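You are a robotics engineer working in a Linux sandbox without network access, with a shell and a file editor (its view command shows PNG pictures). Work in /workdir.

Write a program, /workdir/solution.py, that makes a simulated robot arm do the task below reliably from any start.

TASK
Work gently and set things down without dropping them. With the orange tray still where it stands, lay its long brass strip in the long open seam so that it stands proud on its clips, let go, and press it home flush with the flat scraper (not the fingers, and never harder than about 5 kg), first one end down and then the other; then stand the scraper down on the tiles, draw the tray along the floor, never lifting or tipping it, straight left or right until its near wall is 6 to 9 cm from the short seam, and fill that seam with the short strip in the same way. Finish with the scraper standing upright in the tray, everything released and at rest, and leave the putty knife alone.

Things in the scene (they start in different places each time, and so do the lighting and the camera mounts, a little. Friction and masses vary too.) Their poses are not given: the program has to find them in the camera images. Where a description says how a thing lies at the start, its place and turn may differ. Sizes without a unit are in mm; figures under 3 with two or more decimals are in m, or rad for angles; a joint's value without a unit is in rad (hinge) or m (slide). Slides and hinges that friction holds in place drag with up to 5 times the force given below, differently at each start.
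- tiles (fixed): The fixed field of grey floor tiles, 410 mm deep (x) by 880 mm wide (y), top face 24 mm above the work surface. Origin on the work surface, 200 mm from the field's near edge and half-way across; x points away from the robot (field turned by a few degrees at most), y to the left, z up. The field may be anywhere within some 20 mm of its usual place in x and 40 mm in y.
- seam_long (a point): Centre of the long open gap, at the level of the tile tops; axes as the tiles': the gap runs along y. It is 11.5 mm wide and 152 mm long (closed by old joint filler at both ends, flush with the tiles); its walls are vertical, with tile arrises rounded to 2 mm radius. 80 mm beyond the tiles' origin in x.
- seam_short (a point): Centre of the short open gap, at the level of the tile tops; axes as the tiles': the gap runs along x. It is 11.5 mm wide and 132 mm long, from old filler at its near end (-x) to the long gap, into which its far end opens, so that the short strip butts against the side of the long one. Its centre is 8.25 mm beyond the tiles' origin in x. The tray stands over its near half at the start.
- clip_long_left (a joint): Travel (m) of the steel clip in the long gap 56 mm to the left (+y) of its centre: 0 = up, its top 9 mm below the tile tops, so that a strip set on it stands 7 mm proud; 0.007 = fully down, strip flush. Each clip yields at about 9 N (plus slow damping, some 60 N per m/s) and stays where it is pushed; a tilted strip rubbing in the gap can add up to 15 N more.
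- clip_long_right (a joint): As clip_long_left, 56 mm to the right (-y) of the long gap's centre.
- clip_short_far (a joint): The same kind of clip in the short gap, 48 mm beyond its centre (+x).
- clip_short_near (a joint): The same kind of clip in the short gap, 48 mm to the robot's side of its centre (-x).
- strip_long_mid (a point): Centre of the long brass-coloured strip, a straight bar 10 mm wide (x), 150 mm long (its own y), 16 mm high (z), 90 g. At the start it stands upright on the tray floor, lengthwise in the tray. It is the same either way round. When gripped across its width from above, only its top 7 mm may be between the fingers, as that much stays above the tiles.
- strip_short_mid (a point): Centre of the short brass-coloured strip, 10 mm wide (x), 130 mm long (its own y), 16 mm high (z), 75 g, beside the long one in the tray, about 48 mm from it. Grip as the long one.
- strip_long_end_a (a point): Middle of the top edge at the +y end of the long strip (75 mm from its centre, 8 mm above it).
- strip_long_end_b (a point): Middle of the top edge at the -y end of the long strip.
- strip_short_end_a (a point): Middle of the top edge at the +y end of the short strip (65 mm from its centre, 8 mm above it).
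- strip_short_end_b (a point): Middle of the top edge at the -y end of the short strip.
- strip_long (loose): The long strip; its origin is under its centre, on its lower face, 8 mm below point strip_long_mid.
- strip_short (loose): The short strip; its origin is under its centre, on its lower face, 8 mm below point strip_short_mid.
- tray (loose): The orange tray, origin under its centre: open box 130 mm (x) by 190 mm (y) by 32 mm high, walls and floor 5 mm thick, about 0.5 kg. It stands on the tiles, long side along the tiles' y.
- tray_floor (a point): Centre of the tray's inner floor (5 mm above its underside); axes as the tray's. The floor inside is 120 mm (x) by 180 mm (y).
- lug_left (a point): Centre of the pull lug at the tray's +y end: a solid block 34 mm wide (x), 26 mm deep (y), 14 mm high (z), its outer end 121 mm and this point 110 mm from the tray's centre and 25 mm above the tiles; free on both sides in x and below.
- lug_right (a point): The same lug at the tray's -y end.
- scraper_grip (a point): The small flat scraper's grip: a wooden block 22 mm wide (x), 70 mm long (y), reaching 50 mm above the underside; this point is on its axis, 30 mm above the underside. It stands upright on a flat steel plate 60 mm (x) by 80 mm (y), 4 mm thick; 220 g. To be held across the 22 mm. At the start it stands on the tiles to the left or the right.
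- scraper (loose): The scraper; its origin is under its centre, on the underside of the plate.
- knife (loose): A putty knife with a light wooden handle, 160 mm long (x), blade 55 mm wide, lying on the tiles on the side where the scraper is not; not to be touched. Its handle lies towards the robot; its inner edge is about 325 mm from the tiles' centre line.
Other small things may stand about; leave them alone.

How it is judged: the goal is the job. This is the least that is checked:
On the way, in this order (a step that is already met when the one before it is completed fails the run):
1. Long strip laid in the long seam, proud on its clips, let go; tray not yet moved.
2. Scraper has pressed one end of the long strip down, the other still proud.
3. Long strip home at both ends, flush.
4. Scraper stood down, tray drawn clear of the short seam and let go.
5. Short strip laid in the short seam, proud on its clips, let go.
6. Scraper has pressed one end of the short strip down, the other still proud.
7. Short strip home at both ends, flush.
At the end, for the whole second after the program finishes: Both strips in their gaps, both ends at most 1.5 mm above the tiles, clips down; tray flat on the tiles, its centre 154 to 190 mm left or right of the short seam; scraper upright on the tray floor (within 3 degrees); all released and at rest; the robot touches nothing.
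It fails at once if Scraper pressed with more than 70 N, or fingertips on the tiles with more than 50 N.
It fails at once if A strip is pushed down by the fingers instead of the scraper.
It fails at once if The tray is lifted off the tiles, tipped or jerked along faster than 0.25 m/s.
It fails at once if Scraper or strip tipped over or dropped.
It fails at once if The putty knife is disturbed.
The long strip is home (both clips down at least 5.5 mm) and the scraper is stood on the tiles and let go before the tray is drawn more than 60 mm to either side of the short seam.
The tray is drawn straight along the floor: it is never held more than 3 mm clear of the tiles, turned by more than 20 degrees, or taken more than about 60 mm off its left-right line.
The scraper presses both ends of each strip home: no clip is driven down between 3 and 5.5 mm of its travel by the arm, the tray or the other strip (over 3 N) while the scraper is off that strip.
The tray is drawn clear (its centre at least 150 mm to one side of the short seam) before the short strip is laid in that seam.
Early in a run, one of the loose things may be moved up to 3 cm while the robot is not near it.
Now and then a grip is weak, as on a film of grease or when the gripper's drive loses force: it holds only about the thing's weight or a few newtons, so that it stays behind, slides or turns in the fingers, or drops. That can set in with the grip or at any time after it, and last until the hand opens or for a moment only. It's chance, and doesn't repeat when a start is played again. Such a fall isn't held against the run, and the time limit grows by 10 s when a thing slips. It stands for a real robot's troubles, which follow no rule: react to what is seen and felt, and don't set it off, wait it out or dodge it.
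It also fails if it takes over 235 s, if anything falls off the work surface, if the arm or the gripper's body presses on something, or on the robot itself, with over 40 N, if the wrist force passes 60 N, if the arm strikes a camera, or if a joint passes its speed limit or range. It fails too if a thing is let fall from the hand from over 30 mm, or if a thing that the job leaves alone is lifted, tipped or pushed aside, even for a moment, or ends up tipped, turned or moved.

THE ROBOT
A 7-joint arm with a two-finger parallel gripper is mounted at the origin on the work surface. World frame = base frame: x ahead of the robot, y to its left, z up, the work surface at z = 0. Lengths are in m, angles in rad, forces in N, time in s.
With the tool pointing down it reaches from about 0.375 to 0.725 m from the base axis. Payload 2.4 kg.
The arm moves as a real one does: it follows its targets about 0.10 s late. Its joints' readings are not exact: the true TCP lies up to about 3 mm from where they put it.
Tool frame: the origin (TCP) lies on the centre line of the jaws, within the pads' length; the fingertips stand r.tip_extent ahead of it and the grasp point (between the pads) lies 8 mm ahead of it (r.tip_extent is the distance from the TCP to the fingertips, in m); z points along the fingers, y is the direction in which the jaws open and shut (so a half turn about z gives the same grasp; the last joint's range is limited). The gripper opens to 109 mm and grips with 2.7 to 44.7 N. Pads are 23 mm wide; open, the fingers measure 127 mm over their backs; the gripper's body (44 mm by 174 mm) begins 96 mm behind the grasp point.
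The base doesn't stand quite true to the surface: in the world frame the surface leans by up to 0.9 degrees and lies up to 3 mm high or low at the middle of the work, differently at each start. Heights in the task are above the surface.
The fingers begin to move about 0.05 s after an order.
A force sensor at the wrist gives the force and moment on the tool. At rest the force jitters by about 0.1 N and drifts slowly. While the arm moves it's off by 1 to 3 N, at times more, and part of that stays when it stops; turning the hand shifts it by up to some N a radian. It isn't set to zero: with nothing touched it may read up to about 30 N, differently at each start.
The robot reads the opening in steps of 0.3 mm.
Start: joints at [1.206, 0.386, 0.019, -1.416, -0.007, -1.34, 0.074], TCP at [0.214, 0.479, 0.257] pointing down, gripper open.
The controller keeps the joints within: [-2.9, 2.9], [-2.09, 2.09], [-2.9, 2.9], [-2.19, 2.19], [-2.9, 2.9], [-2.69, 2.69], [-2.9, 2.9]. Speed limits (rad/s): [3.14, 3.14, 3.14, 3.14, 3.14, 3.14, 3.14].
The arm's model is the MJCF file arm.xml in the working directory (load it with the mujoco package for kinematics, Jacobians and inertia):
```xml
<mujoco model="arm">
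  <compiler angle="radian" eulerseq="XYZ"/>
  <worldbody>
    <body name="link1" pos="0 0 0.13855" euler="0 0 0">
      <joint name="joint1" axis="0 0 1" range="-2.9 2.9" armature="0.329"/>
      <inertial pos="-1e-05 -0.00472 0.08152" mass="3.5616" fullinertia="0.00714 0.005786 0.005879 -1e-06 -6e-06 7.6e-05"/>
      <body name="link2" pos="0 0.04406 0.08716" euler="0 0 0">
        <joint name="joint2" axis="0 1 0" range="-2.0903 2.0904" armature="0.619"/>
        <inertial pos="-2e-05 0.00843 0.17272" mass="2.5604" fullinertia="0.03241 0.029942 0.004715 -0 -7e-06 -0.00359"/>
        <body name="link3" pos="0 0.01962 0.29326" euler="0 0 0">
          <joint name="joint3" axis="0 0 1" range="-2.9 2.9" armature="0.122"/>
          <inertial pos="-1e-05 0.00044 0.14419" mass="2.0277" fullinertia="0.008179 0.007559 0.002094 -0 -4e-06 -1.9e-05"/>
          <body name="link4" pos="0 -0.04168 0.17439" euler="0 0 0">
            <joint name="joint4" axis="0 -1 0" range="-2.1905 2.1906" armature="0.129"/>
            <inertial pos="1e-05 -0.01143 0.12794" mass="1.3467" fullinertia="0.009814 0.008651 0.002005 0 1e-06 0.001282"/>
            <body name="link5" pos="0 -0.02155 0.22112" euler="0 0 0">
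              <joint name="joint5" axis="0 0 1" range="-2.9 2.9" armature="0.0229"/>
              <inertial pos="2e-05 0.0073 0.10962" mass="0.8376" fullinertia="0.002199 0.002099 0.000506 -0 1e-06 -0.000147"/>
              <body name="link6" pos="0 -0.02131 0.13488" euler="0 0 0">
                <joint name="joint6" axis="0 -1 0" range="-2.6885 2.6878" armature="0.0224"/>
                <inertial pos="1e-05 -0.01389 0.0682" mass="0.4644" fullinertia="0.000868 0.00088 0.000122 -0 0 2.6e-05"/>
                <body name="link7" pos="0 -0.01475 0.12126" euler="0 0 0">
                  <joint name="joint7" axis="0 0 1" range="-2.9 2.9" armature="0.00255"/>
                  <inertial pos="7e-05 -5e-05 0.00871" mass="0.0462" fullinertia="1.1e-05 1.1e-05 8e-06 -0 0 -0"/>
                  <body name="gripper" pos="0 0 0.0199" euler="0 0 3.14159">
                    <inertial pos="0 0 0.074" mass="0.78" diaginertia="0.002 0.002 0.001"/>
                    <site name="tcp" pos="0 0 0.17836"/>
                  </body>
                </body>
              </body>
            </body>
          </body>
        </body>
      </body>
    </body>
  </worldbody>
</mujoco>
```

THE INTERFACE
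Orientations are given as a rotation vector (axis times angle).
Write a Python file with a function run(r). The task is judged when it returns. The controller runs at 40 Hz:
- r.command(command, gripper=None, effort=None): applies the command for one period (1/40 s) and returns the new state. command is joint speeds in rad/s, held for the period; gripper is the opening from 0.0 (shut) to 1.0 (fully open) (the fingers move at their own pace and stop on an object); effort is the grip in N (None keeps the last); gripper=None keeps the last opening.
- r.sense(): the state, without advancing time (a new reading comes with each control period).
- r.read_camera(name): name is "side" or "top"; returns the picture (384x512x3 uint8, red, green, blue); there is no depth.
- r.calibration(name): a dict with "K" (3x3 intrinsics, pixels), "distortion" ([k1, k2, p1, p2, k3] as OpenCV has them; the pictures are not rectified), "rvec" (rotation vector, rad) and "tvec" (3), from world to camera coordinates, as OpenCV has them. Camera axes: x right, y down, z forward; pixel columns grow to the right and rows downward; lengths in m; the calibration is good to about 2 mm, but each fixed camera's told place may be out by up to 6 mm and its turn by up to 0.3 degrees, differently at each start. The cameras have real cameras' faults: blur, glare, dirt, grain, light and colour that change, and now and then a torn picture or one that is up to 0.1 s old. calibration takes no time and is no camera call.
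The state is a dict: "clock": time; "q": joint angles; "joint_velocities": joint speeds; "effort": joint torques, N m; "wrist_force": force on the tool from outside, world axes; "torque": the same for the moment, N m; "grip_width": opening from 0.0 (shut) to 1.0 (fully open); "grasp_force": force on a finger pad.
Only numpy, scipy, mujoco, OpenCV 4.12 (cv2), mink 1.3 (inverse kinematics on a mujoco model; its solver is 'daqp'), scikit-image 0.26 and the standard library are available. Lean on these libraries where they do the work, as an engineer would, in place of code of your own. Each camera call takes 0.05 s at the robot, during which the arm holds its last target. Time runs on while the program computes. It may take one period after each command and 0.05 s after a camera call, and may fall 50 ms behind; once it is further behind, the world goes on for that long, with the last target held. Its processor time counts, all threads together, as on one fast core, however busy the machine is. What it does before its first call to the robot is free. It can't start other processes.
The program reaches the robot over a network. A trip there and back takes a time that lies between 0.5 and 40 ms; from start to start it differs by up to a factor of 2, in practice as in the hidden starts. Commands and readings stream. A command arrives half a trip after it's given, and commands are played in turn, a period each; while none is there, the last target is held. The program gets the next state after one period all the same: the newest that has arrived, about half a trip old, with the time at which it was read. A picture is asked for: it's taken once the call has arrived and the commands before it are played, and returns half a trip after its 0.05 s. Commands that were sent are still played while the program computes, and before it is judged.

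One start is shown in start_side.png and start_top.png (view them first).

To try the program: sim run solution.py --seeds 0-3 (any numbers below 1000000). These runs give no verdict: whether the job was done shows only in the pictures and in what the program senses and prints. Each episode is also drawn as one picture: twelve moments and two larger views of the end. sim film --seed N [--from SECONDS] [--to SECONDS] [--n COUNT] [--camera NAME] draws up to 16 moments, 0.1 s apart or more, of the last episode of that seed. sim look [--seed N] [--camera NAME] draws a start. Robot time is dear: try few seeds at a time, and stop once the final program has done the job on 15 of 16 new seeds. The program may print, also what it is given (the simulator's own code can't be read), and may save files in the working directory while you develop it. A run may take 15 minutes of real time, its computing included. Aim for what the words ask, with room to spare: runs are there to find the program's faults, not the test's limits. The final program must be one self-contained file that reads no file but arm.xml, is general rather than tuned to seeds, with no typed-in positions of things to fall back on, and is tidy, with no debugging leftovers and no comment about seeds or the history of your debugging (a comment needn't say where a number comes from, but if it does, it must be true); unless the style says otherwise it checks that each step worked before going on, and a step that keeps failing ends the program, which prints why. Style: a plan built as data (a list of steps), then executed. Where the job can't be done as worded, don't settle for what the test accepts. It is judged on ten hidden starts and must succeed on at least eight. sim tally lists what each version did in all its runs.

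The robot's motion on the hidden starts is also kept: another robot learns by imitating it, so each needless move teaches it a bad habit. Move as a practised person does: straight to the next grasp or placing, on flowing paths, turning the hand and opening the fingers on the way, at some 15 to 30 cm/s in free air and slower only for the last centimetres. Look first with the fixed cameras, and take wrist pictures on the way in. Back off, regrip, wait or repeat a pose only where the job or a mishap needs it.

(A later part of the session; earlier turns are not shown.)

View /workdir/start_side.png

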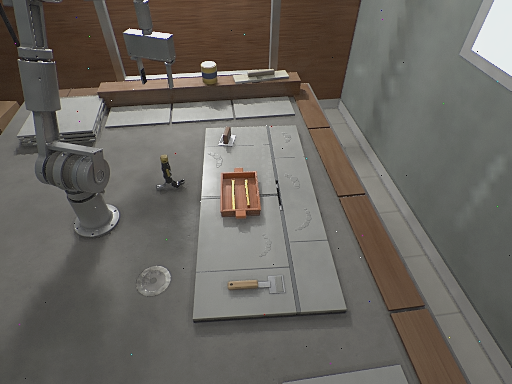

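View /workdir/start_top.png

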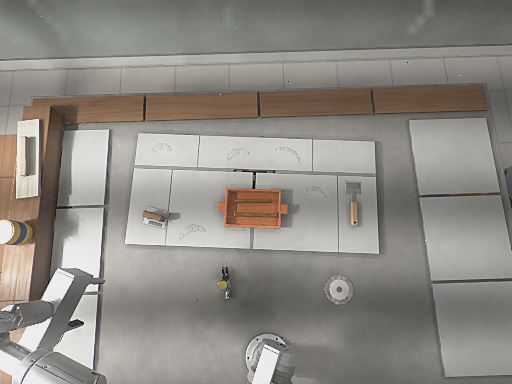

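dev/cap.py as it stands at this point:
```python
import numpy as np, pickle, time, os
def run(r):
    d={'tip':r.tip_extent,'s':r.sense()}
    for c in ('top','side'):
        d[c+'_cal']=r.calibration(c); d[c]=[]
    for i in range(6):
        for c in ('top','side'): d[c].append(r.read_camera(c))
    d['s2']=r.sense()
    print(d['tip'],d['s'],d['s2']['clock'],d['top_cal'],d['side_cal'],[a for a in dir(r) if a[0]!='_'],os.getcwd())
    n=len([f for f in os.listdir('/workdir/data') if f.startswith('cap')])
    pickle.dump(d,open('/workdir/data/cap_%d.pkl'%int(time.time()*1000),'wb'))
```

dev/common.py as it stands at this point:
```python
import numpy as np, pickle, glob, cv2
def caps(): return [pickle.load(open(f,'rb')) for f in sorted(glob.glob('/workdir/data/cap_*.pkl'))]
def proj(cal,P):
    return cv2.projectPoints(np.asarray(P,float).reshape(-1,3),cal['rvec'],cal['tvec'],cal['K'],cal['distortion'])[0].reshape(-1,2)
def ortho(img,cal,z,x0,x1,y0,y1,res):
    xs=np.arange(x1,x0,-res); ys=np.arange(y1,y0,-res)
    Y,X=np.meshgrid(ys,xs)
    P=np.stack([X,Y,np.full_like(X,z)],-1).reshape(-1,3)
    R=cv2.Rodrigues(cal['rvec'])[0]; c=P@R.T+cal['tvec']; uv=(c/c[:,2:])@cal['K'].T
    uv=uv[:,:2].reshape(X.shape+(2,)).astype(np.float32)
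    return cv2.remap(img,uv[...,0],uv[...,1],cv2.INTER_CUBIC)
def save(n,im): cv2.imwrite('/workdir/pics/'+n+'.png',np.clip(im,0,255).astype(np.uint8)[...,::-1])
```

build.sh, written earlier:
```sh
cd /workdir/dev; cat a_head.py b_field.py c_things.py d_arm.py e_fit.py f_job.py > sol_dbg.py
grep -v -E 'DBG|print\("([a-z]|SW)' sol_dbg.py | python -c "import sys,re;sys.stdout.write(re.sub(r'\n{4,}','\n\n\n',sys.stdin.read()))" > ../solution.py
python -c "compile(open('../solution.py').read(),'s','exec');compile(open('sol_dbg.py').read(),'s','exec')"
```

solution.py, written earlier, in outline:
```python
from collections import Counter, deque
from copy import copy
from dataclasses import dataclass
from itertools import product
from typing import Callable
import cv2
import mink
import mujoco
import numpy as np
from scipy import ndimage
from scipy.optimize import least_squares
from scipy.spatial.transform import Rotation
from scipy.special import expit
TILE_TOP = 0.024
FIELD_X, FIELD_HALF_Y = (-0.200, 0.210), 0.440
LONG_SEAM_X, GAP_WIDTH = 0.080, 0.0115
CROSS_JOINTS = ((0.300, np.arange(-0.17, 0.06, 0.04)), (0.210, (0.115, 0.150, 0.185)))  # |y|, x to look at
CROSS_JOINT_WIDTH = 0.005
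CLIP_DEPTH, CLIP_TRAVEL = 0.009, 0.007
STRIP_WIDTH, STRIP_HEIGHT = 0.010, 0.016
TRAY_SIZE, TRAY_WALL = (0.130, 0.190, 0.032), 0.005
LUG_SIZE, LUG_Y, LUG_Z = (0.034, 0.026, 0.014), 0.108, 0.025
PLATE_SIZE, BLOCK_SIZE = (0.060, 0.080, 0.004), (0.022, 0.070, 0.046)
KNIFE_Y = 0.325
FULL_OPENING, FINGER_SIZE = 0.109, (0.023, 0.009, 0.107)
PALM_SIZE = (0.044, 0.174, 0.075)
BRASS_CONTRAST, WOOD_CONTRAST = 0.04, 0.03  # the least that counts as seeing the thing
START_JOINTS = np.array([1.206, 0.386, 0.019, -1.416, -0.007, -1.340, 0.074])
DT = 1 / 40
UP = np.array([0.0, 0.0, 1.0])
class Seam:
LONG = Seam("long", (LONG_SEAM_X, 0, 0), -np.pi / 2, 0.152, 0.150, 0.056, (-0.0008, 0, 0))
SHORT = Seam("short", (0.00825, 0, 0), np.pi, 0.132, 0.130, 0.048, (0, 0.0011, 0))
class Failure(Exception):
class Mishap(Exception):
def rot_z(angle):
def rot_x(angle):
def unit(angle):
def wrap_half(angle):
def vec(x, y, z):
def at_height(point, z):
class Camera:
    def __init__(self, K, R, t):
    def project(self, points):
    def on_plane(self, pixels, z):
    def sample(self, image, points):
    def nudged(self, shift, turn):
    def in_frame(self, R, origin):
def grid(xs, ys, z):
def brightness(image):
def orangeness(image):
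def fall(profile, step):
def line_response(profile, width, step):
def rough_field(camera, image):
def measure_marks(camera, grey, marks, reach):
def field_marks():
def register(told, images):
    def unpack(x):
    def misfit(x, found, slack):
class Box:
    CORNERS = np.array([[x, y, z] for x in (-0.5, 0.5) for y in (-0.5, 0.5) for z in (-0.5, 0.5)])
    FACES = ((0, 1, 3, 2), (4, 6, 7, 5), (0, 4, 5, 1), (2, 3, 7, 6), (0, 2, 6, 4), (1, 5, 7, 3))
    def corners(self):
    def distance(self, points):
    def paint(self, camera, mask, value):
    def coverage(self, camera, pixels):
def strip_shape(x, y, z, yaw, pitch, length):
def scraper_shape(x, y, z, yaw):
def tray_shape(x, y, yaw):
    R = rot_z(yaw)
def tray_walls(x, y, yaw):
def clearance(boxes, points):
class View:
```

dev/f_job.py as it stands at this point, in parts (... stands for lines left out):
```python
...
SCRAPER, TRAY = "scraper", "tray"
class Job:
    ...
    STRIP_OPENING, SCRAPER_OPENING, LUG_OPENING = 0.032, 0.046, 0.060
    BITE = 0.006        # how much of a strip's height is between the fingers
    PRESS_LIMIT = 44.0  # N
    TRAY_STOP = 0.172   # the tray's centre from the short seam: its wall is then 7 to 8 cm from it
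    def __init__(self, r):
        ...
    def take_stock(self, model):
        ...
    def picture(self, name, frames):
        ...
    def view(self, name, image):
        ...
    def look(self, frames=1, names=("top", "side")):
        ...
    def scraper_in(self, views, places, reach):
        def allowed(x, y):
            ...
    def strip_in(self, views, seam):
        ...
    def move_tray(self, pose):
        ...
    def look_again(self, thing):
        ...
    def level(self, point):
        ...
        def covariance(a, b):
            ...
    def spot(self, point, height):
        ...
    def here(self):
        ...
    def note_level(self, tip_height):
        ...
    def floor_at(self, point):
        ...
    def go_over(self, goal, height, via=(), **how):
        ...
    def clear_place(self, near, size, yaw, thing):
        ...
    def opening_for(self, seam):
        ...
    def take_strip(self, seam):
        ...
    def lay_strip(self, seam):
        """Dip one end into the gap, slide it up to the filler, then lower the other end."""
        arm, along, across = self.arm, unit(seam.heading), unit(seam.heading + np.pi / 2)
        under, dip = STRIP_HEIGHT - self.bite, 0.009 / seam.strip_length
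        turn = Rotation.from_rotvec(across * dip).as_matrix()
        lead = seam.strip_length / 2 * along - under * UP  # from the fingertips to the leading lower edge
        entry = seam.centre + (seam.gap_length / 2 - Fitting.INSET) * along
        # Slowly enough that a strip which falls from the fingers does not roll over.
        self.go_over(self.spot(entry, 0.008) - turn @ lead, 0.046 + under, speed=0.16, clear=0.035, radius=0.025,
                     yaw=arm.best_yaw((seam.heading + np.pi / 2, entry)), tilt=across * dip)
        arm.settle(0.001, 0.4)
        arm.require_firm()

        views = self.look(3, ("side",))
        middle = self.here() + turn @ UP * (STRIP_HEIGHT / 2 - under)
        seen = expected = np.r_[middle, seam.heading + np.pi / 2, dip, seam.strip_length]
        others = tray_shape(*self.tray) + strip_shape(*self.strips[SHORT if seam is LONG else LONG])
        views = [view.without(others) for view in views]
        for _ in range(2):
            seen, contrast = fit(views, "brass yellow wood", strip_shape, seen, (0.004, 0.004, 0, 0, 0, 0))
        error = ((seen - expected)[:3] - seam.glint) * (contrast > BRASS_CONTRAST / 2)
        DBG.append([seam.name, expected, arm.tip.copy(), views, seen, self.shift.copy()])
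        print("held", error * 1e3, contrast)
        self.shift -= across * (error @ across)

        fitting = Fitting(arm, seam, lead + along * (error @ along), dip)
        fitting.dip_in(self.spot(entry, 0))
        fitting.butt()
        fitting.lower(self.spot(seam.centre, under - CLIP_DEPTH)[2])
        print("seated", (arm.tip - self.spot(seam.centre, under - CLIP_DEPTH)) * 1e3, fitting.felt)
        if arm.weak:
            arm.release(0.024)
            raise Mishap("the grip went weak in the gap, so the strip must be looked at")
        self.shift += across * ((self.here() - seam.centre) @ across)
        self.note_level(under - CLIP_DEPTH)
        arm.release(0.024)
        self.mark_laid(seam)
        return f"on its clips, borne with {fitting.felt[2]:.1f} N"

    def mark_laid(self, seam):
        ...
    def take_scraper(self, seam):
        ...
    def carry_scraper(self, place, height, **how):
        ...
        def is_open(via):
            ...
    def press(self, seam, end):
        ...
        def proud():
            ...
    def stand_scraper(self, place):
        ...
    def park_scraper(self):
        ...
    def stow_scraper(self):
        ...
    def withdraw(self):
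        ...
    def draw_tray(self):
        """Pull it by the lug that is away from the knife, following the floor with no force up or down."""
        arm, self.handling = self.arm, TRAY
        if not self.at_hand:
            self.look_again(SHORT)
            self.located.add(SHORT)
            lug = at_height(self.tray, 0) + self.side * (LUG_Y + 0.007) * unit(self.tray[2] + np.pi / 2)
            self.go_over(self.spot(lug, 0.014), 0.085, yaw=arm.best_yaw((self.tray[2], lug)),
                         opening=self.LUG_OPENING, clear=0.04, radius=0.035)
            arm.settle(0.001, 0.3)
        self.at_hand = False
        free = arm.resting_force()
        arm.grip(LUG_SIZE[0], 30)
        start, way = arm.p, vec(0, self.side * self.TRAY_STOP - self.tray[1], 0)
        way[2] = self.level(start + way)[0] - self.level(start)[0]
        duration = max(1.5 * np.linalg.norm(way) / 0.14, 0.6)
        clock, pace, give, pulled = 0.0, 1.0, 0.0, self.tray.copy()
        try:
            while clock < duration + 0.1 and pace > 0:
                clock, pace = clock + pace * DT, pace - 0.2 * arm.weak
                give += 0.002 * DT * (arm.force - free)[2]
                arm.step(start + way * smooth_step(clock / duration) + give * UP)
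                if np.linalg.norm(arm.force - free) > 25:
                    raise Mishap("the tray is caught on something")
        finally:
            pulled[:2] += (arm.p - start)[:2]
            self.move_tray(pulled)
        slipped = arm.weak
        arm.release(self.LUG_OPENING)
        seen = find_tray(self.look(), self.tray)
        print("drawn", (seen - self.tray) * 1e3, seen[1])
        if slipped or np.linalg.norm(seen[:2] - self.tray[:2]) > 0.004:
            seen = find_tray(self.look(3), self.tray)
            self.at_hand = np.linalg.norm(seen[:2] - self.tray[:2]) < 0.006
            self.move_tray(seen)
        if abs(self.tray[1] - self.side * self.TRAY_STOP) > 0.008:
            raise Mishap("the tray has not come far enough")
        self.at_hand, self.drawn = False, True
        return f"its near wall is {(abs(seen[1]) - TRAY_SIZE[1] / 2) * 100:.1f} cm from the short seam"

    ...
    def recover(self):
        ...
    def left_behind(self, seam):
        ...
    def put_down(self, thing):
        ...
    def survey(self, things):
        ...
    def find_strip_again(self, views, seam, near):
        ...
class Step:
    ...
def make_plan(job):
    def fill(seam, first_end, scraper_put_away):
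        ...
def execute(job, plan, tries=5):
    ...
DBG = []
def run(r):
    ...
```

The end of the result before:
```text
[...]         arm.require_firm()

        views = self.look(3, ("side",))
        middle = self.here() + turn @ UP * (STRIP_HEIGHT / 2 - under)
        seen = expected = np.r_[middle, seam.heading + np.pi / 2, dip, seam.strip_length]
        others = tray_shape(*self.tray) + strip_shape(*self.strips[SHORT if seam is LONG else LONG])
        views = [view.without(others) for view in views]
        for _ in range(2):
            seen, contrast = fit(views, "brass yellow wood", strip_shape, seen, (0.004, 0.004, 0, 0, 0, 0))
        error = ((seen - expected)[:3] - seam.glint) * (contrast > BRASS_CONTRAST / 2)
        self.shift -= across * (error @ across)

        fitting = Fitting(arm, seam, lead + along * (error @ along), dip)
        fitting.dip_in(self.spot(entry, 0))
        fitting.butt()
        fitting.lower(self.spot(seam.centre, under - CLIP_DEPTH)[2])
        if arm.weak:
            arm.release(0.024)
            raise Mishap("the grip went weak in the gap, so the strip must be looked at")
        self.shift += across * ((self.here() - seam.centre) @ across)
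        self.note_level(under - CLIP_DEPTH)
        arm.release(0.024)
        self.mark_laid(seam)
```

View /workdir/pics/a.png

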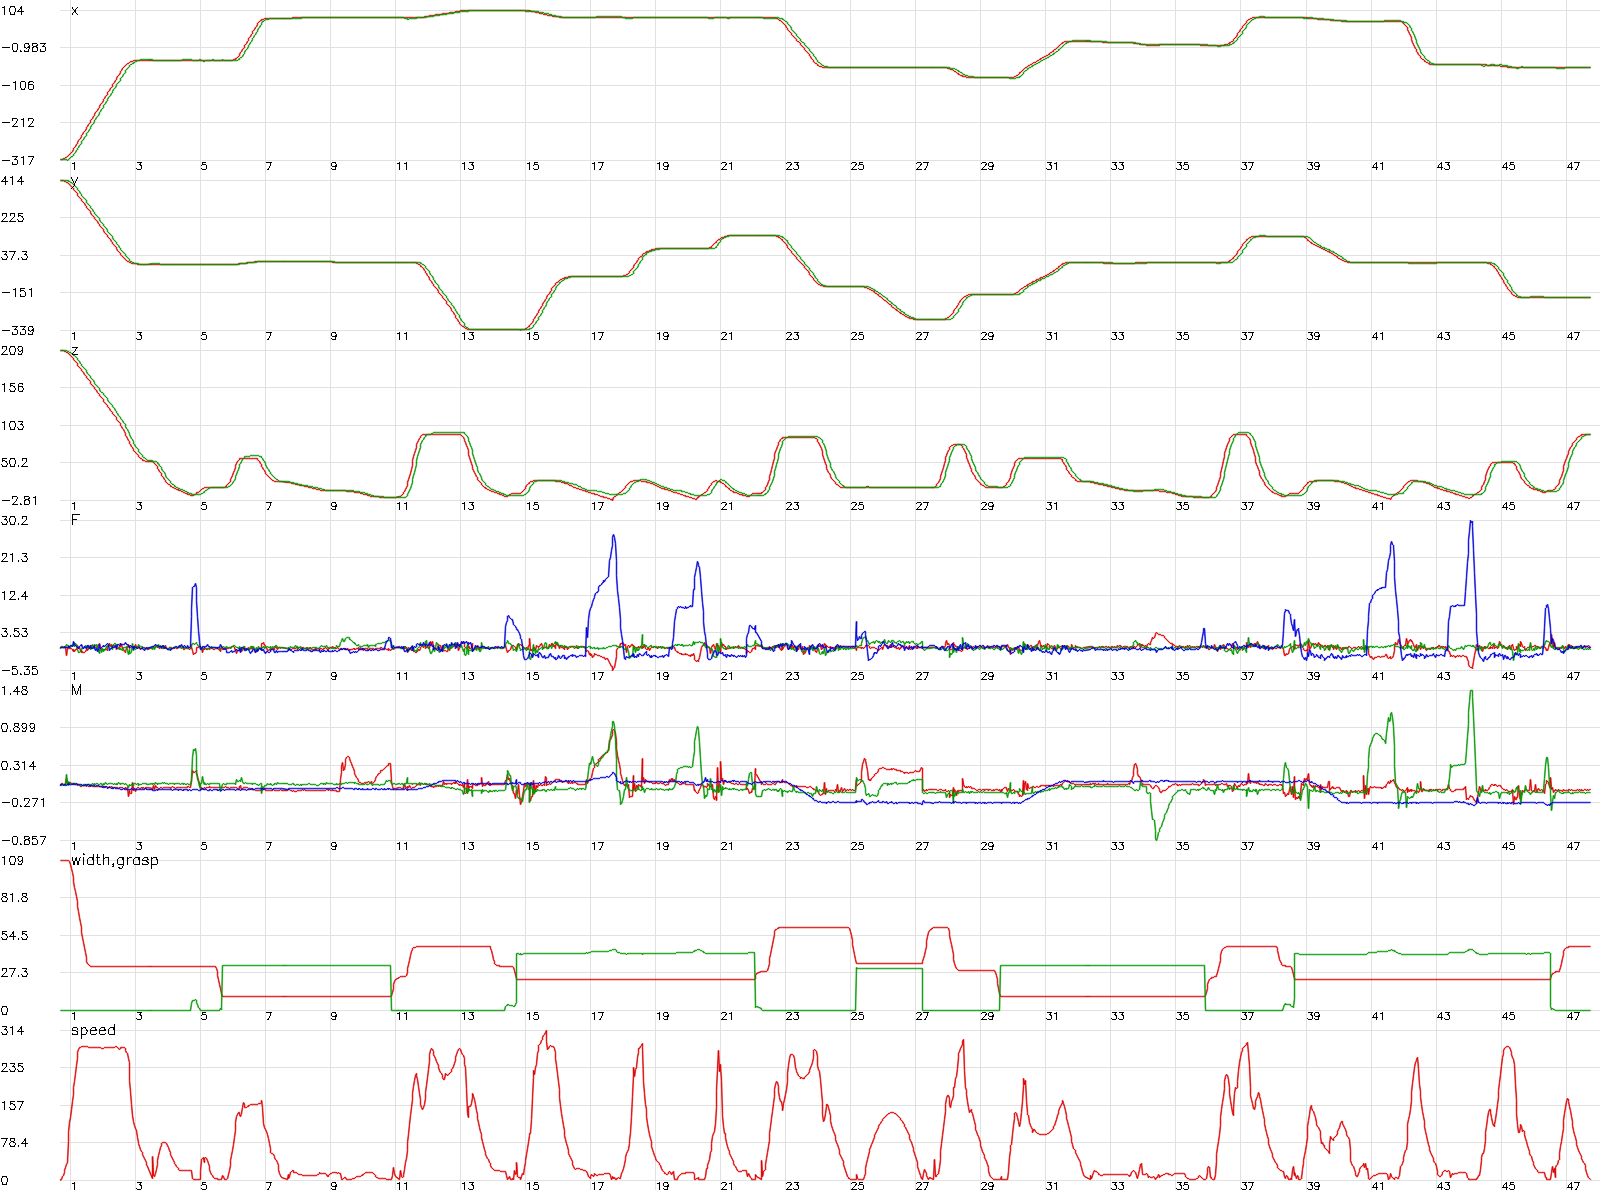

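```bash
cd /workdir/dev; sed -i 's/# Slowly enough that a strip which falls from the fingers does not roll over./# Low and unhurried, in case the strip slips./; s/(LUG_Y + 0.007)/(LUG_Y + 0.009)/' f_job.py; sh build.sh; cd ..; sim run dev/cap.py --seeds 100-129 | grep -c ': ran'; cd dev; cat > v12.py <<'E'
from common import *
import sys; sys.path.insert(0,'..'); import os; os.chdir('..')
import solution as S
np.set_printoptions(precision=1,suppress=True,linewidth=220)
class R:
    def __init__(s,d,k): s.d=d; s.i={'top':k,'side':k}; s.tip_extent=d['tip']
    def sense(s): return s.d['s']
    def calibration(s,n): return s.d[n+'_cal']
    def read_camera(s,n): s.i[n]+=1; return s.d[n][s.i[n]-1]
ims=[]
for d in caps()[12:]:
    a,b=S.Job(R(d,0)),S.Job(R(d,3)); I={c:np.median(d[c][:3],0).astype(np.float32) for c in a.cameras}; V=[a.view(c,I[c]) for c in I]
    m=S.field_marks(); C=np.array([k[0] for k in m]); N=np.array([k[1] for k in m]); res=[]
    for c,cam in a.cameras.items():
        px,seen=S.measure_marks(cam,S.brightness(I[c]),m,.004); e=((cam.on_plane(px,0)-C)*N).sum(1)*1e3; res+=[np.median(abs(e[seen])),seen.mean()]
    sc=[S.find_scraper([v.without(S.tray_shape(*a.tray),2) for v in V],S.vec(0,s*a.side*.3,0),.24,lambda x,y:(abs(x)<.2)&(abs(y)<.44))[0]*100 for s in(1,-1)]
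    print(np.array(res),np.array(sc),'rep',np.array([abs(a.arm.field_origin-b.arm.field_origin).max(),abs(a.tray-b.tray)[:2].max(),*[abs(a.strips[k]-b.strips[k])[:2].max() for k in a.strips],abs(a.scraper-b.scraper)[:2].max()])*1e3,a.scraper[:2]*1e3,[round(a.opening_for(k)*1e3) for k in a.strips])
    g=S.grid(np.arange(.16,-.2,-.0022),np.arange(.44,-.44,-.0022),.025); o=a.cameras['top'].sample(I['top'],g); o=np.ascontiguousarray((o*150/np.median(o)).clip(0,255).astype(np.uint8))
    for bx,col in[(S.strip_shape(*a.strips[S.LONG])[0],(0,255,0)),(S.strip_shape(*a.strips[S.SHORT])[0],(0,0,255)),(S.scraper_shape(*a.scraper)[0],(0,255,255)),(S.tray_shape(*a.tray)[0],(255,255,255))]:
        q=bx.corners()[[1,3,7,5]]; cv2.polylines(o,[(np.c_[(.44-q[:,1]),(.16-q[:,0])]/.0022*16).astype(np.int32)],True,col,1,cv2.LINE_AA,4)
    ims.append(o)
save('a',np.vstack([np.hstack(ims[i:i+5]) for i in range(0,30,5)]))
E
OMP_NUM_THREADS=1 python v12.py
```

View /workdir/pics/a.png

```text
30
Traceback (most recent call last):
  File "/workdir/dev/v12.py", line 3, in <module>
    import solution as S
ModuleNotFoundError: No module named 'solution'
```

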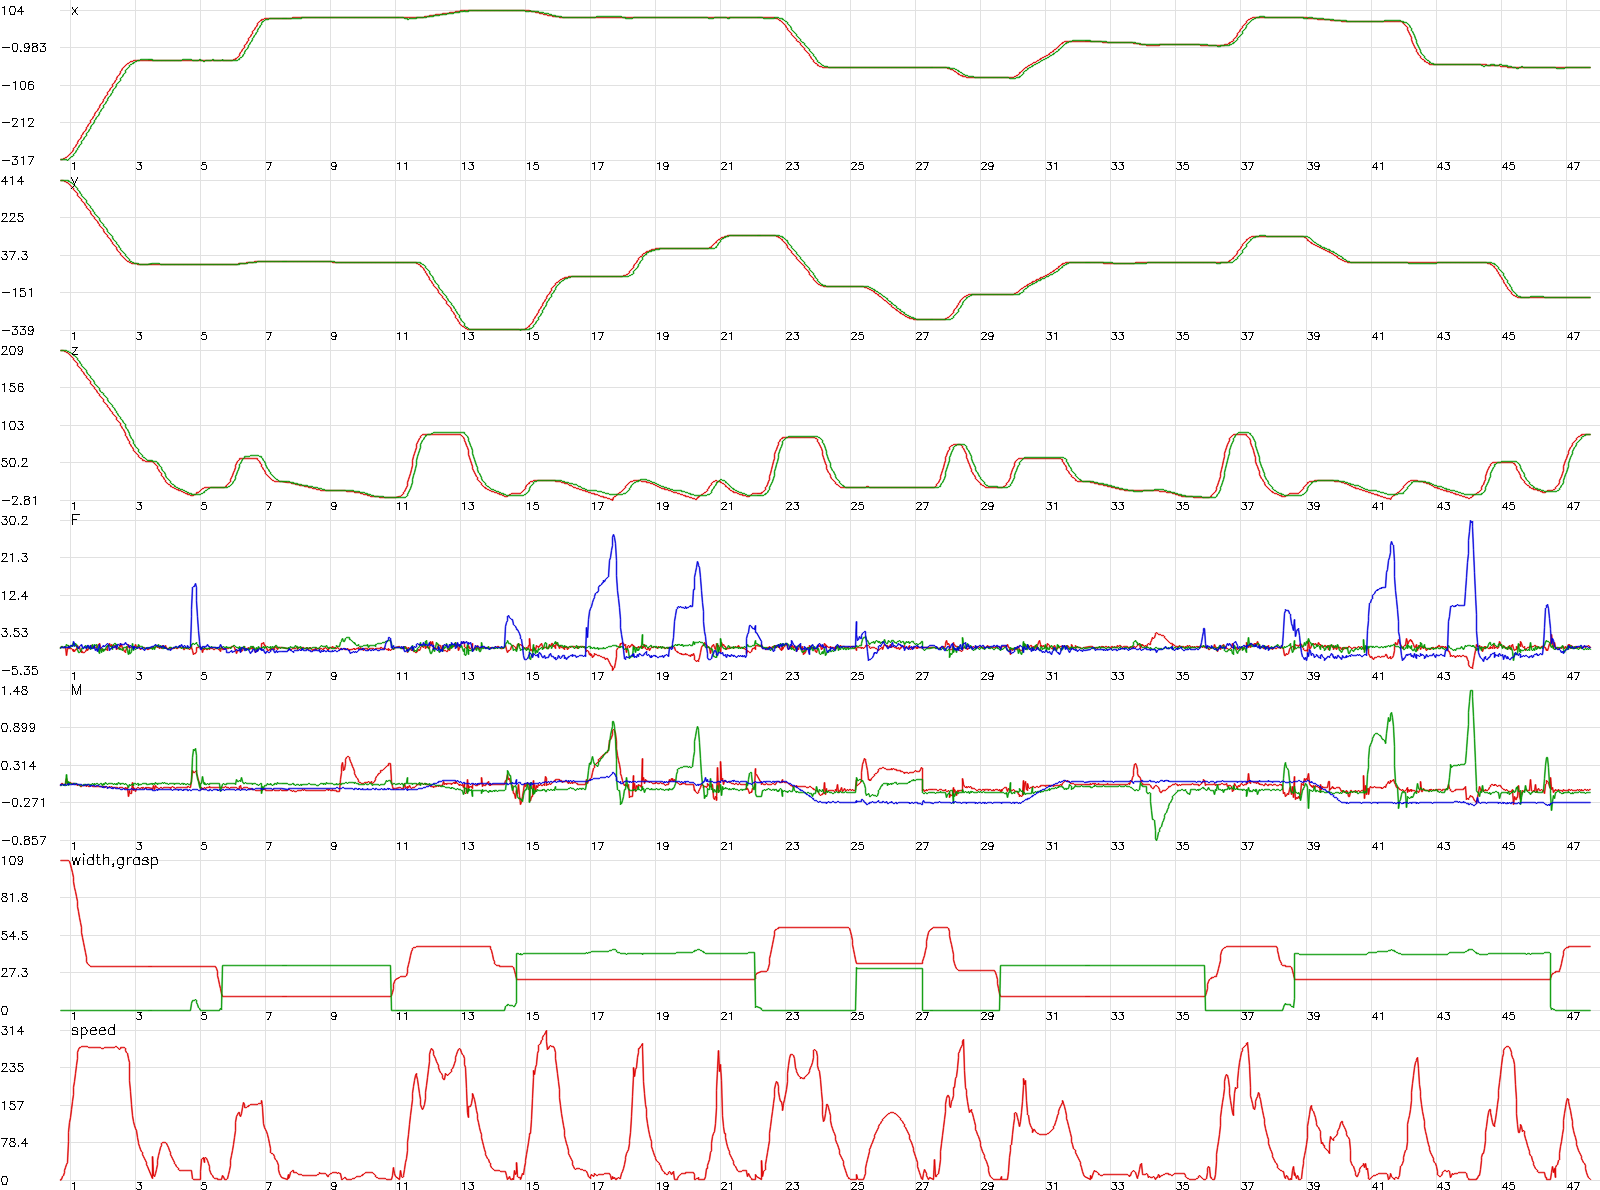

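```bash
cd /workdir/dev; sed -i "s|insert(0,'..')|insert(0,'/workdir')|" v12.py; OMP_NUM_THREADS=1 python -B v12.py
```

View /workdir/pics/a.png

```text
[0.4 1.  0.2 1. ] [4.5 1.4] rep [0.  0.  0.  0.  0.1] [-65.3 347.4] [30, 31]
[0.2 1.  0.3 1. ] [5.2 1.5] rep [0.  0.1 0.4 0.2 0.8] [-122.  -285.2] [31, 32]
[0.2 1.  0.1 1. ] [5.2 1.6] rep [0.  0.  0.  0.  0.1] [ -19.4 -237.6] [32, 31]
[0.2 1.  0.1 0.9] [5.1 1.7] rep [0.1 0.2 0.1 0.1 0. ] [  85.8 -238.8] [30, 32]
[0.2 1.  0.2 0.8] [5.1 1.8] rep [0.4 0.8 0.1 0.2 0.2] [-112.5 -360.9] [32, 32]
[0.2 1.  0.2 1. ] [5.2 1.9] rep [0.  0.1 0.2 0.4 0.1] [ -14.2 -312.5] [32, 32]
[0.3 1.  0.2 0.9] [6. 2.] rep [0.  0.  0.1 0.  0. ] [  29.5 -329.2] [32, 29]
[0.4 1.  0.2 1. ] [6.9 1.6] rep [0.  0.  0.2 0.1 0.1] [-71.9 376.6] [28, 32]
[0.3 1.  0.2 1. ] [5.2 1.6] rep [0.  0.  0.1 0.1 0.1] [ -72.1 -330.1] [32, 30]
[0.3 1.  0.1 1. ] [5.4 1.5] rep [0.  0.  0.1 0.1 0. ] [   8.1 -267.4] [28, 32]
[0.4 1.  0.2 1. ] [4.2 1.2] rep [0.  0.4 0.2 0.  0.1] [ 42.9 313.4] [32, 32]
[0.6 1.  0.1 1. ] [4.9 1.5] rep [0. 0. 0. 0. 0.] [ 59.  341.3] [28, 32]
[0.3 1.  0.2 1. ] [4.8 1.6] rep [0.  0.1 0.1 0.3 0.1] [-105.8 -276.3] [32, 30]
[0.2 1.  0.2 1. ] [6.2 2.3] rep [0.  0.  0.1 0.4 0.5] [  -2.  -381.8] [32, 32]
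[0.4 1.  0.2 1. ] [4.9 1.7] rep [0.  0.1 0.2 0.  0. ] [  -6.7 -253.2] [30, 32]
[0.3 1.  0.1 1. ] [4.7 1.3] rep [0.  0.1 0.5 0.2 0.2] [-49.4 253.1] [30, 32]
[0.4 1.  0.2 1. ] [4.2 1.3] rep [0.  0.1 0.1 0.3 0.1] [-90.2 338.4] [28, 32]
[0.4 1.  0.2 1. ] [3.7 1.4] rep [0.  0.  0.1 0.  0.1] [  39.2 -294.1] [32, 32]
[0.5 1.  0.2 1. ] [6.  1.4] rep [0.  0.  0.1 0.1 0.3] [ -62.8 -330.2] [32, 32]
[0.3 1.  0.2 1. ] [5.  1.1] rep [0.1 0.1 0.1 0.1 0.1] [-78.6 373. ] [29, 32]
[0.4 1.  0.2 0.9] [5.6 1.8] rep [0.  0.1 0.2 0.8 0.2] [  59.7 -317.8] [31, 29]
[0.3 1.  0.1 1. ] [6.4 1.4] rep [0.  0.  0.5 0.3 0.2] [ 32.1 284.3] [32, 32]
[0.4 1.  0.2 0.9] [3.8 1.2] rep [0.1 0.  0.9 1.  0.5] [ 22.9 374.9] [30, 32]
[0.5 1.  0.2 0.9] [5.5 2. ] rep [0.  0.6 0.  0.1 0. ] [  48.5 -239.6] [31, 32]
[0.3 1.  0.2 1. ] [4.7 1.4] rep [0.  0.  0.1 0.1 0.1] [ -22. -244.] [32, 32]
[0.3 1.  0.2 1. ] [4.3 1.2] rep [0.  0.  0.1 0.1 0.1] [ -3.6 254. ] [29, 32]
[0.3 1.  0.2 1. ] [5.2 1.5] rep [0.  0.  0.1 0.1 0. ] [  30.1 -338.5] [28, 32]
[0.2 1.  0.2 1. ] [4.7 1.6] rep [0.  0.  0.2 0.1 0.1] [ -99.4 -334.2] [32, 32]
[0.4 1.  0.2 1. ] [5.  1.5] rep [0.  0.  0.1 0.1 0.1] [ 18.  238.1] [32, 32]
[0.5 1.  0.2 0.9] [3.2 1.2] rep [0.2 0.1 0.1 0.  0.1] [-12.1 362.5] [31, 28]
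```

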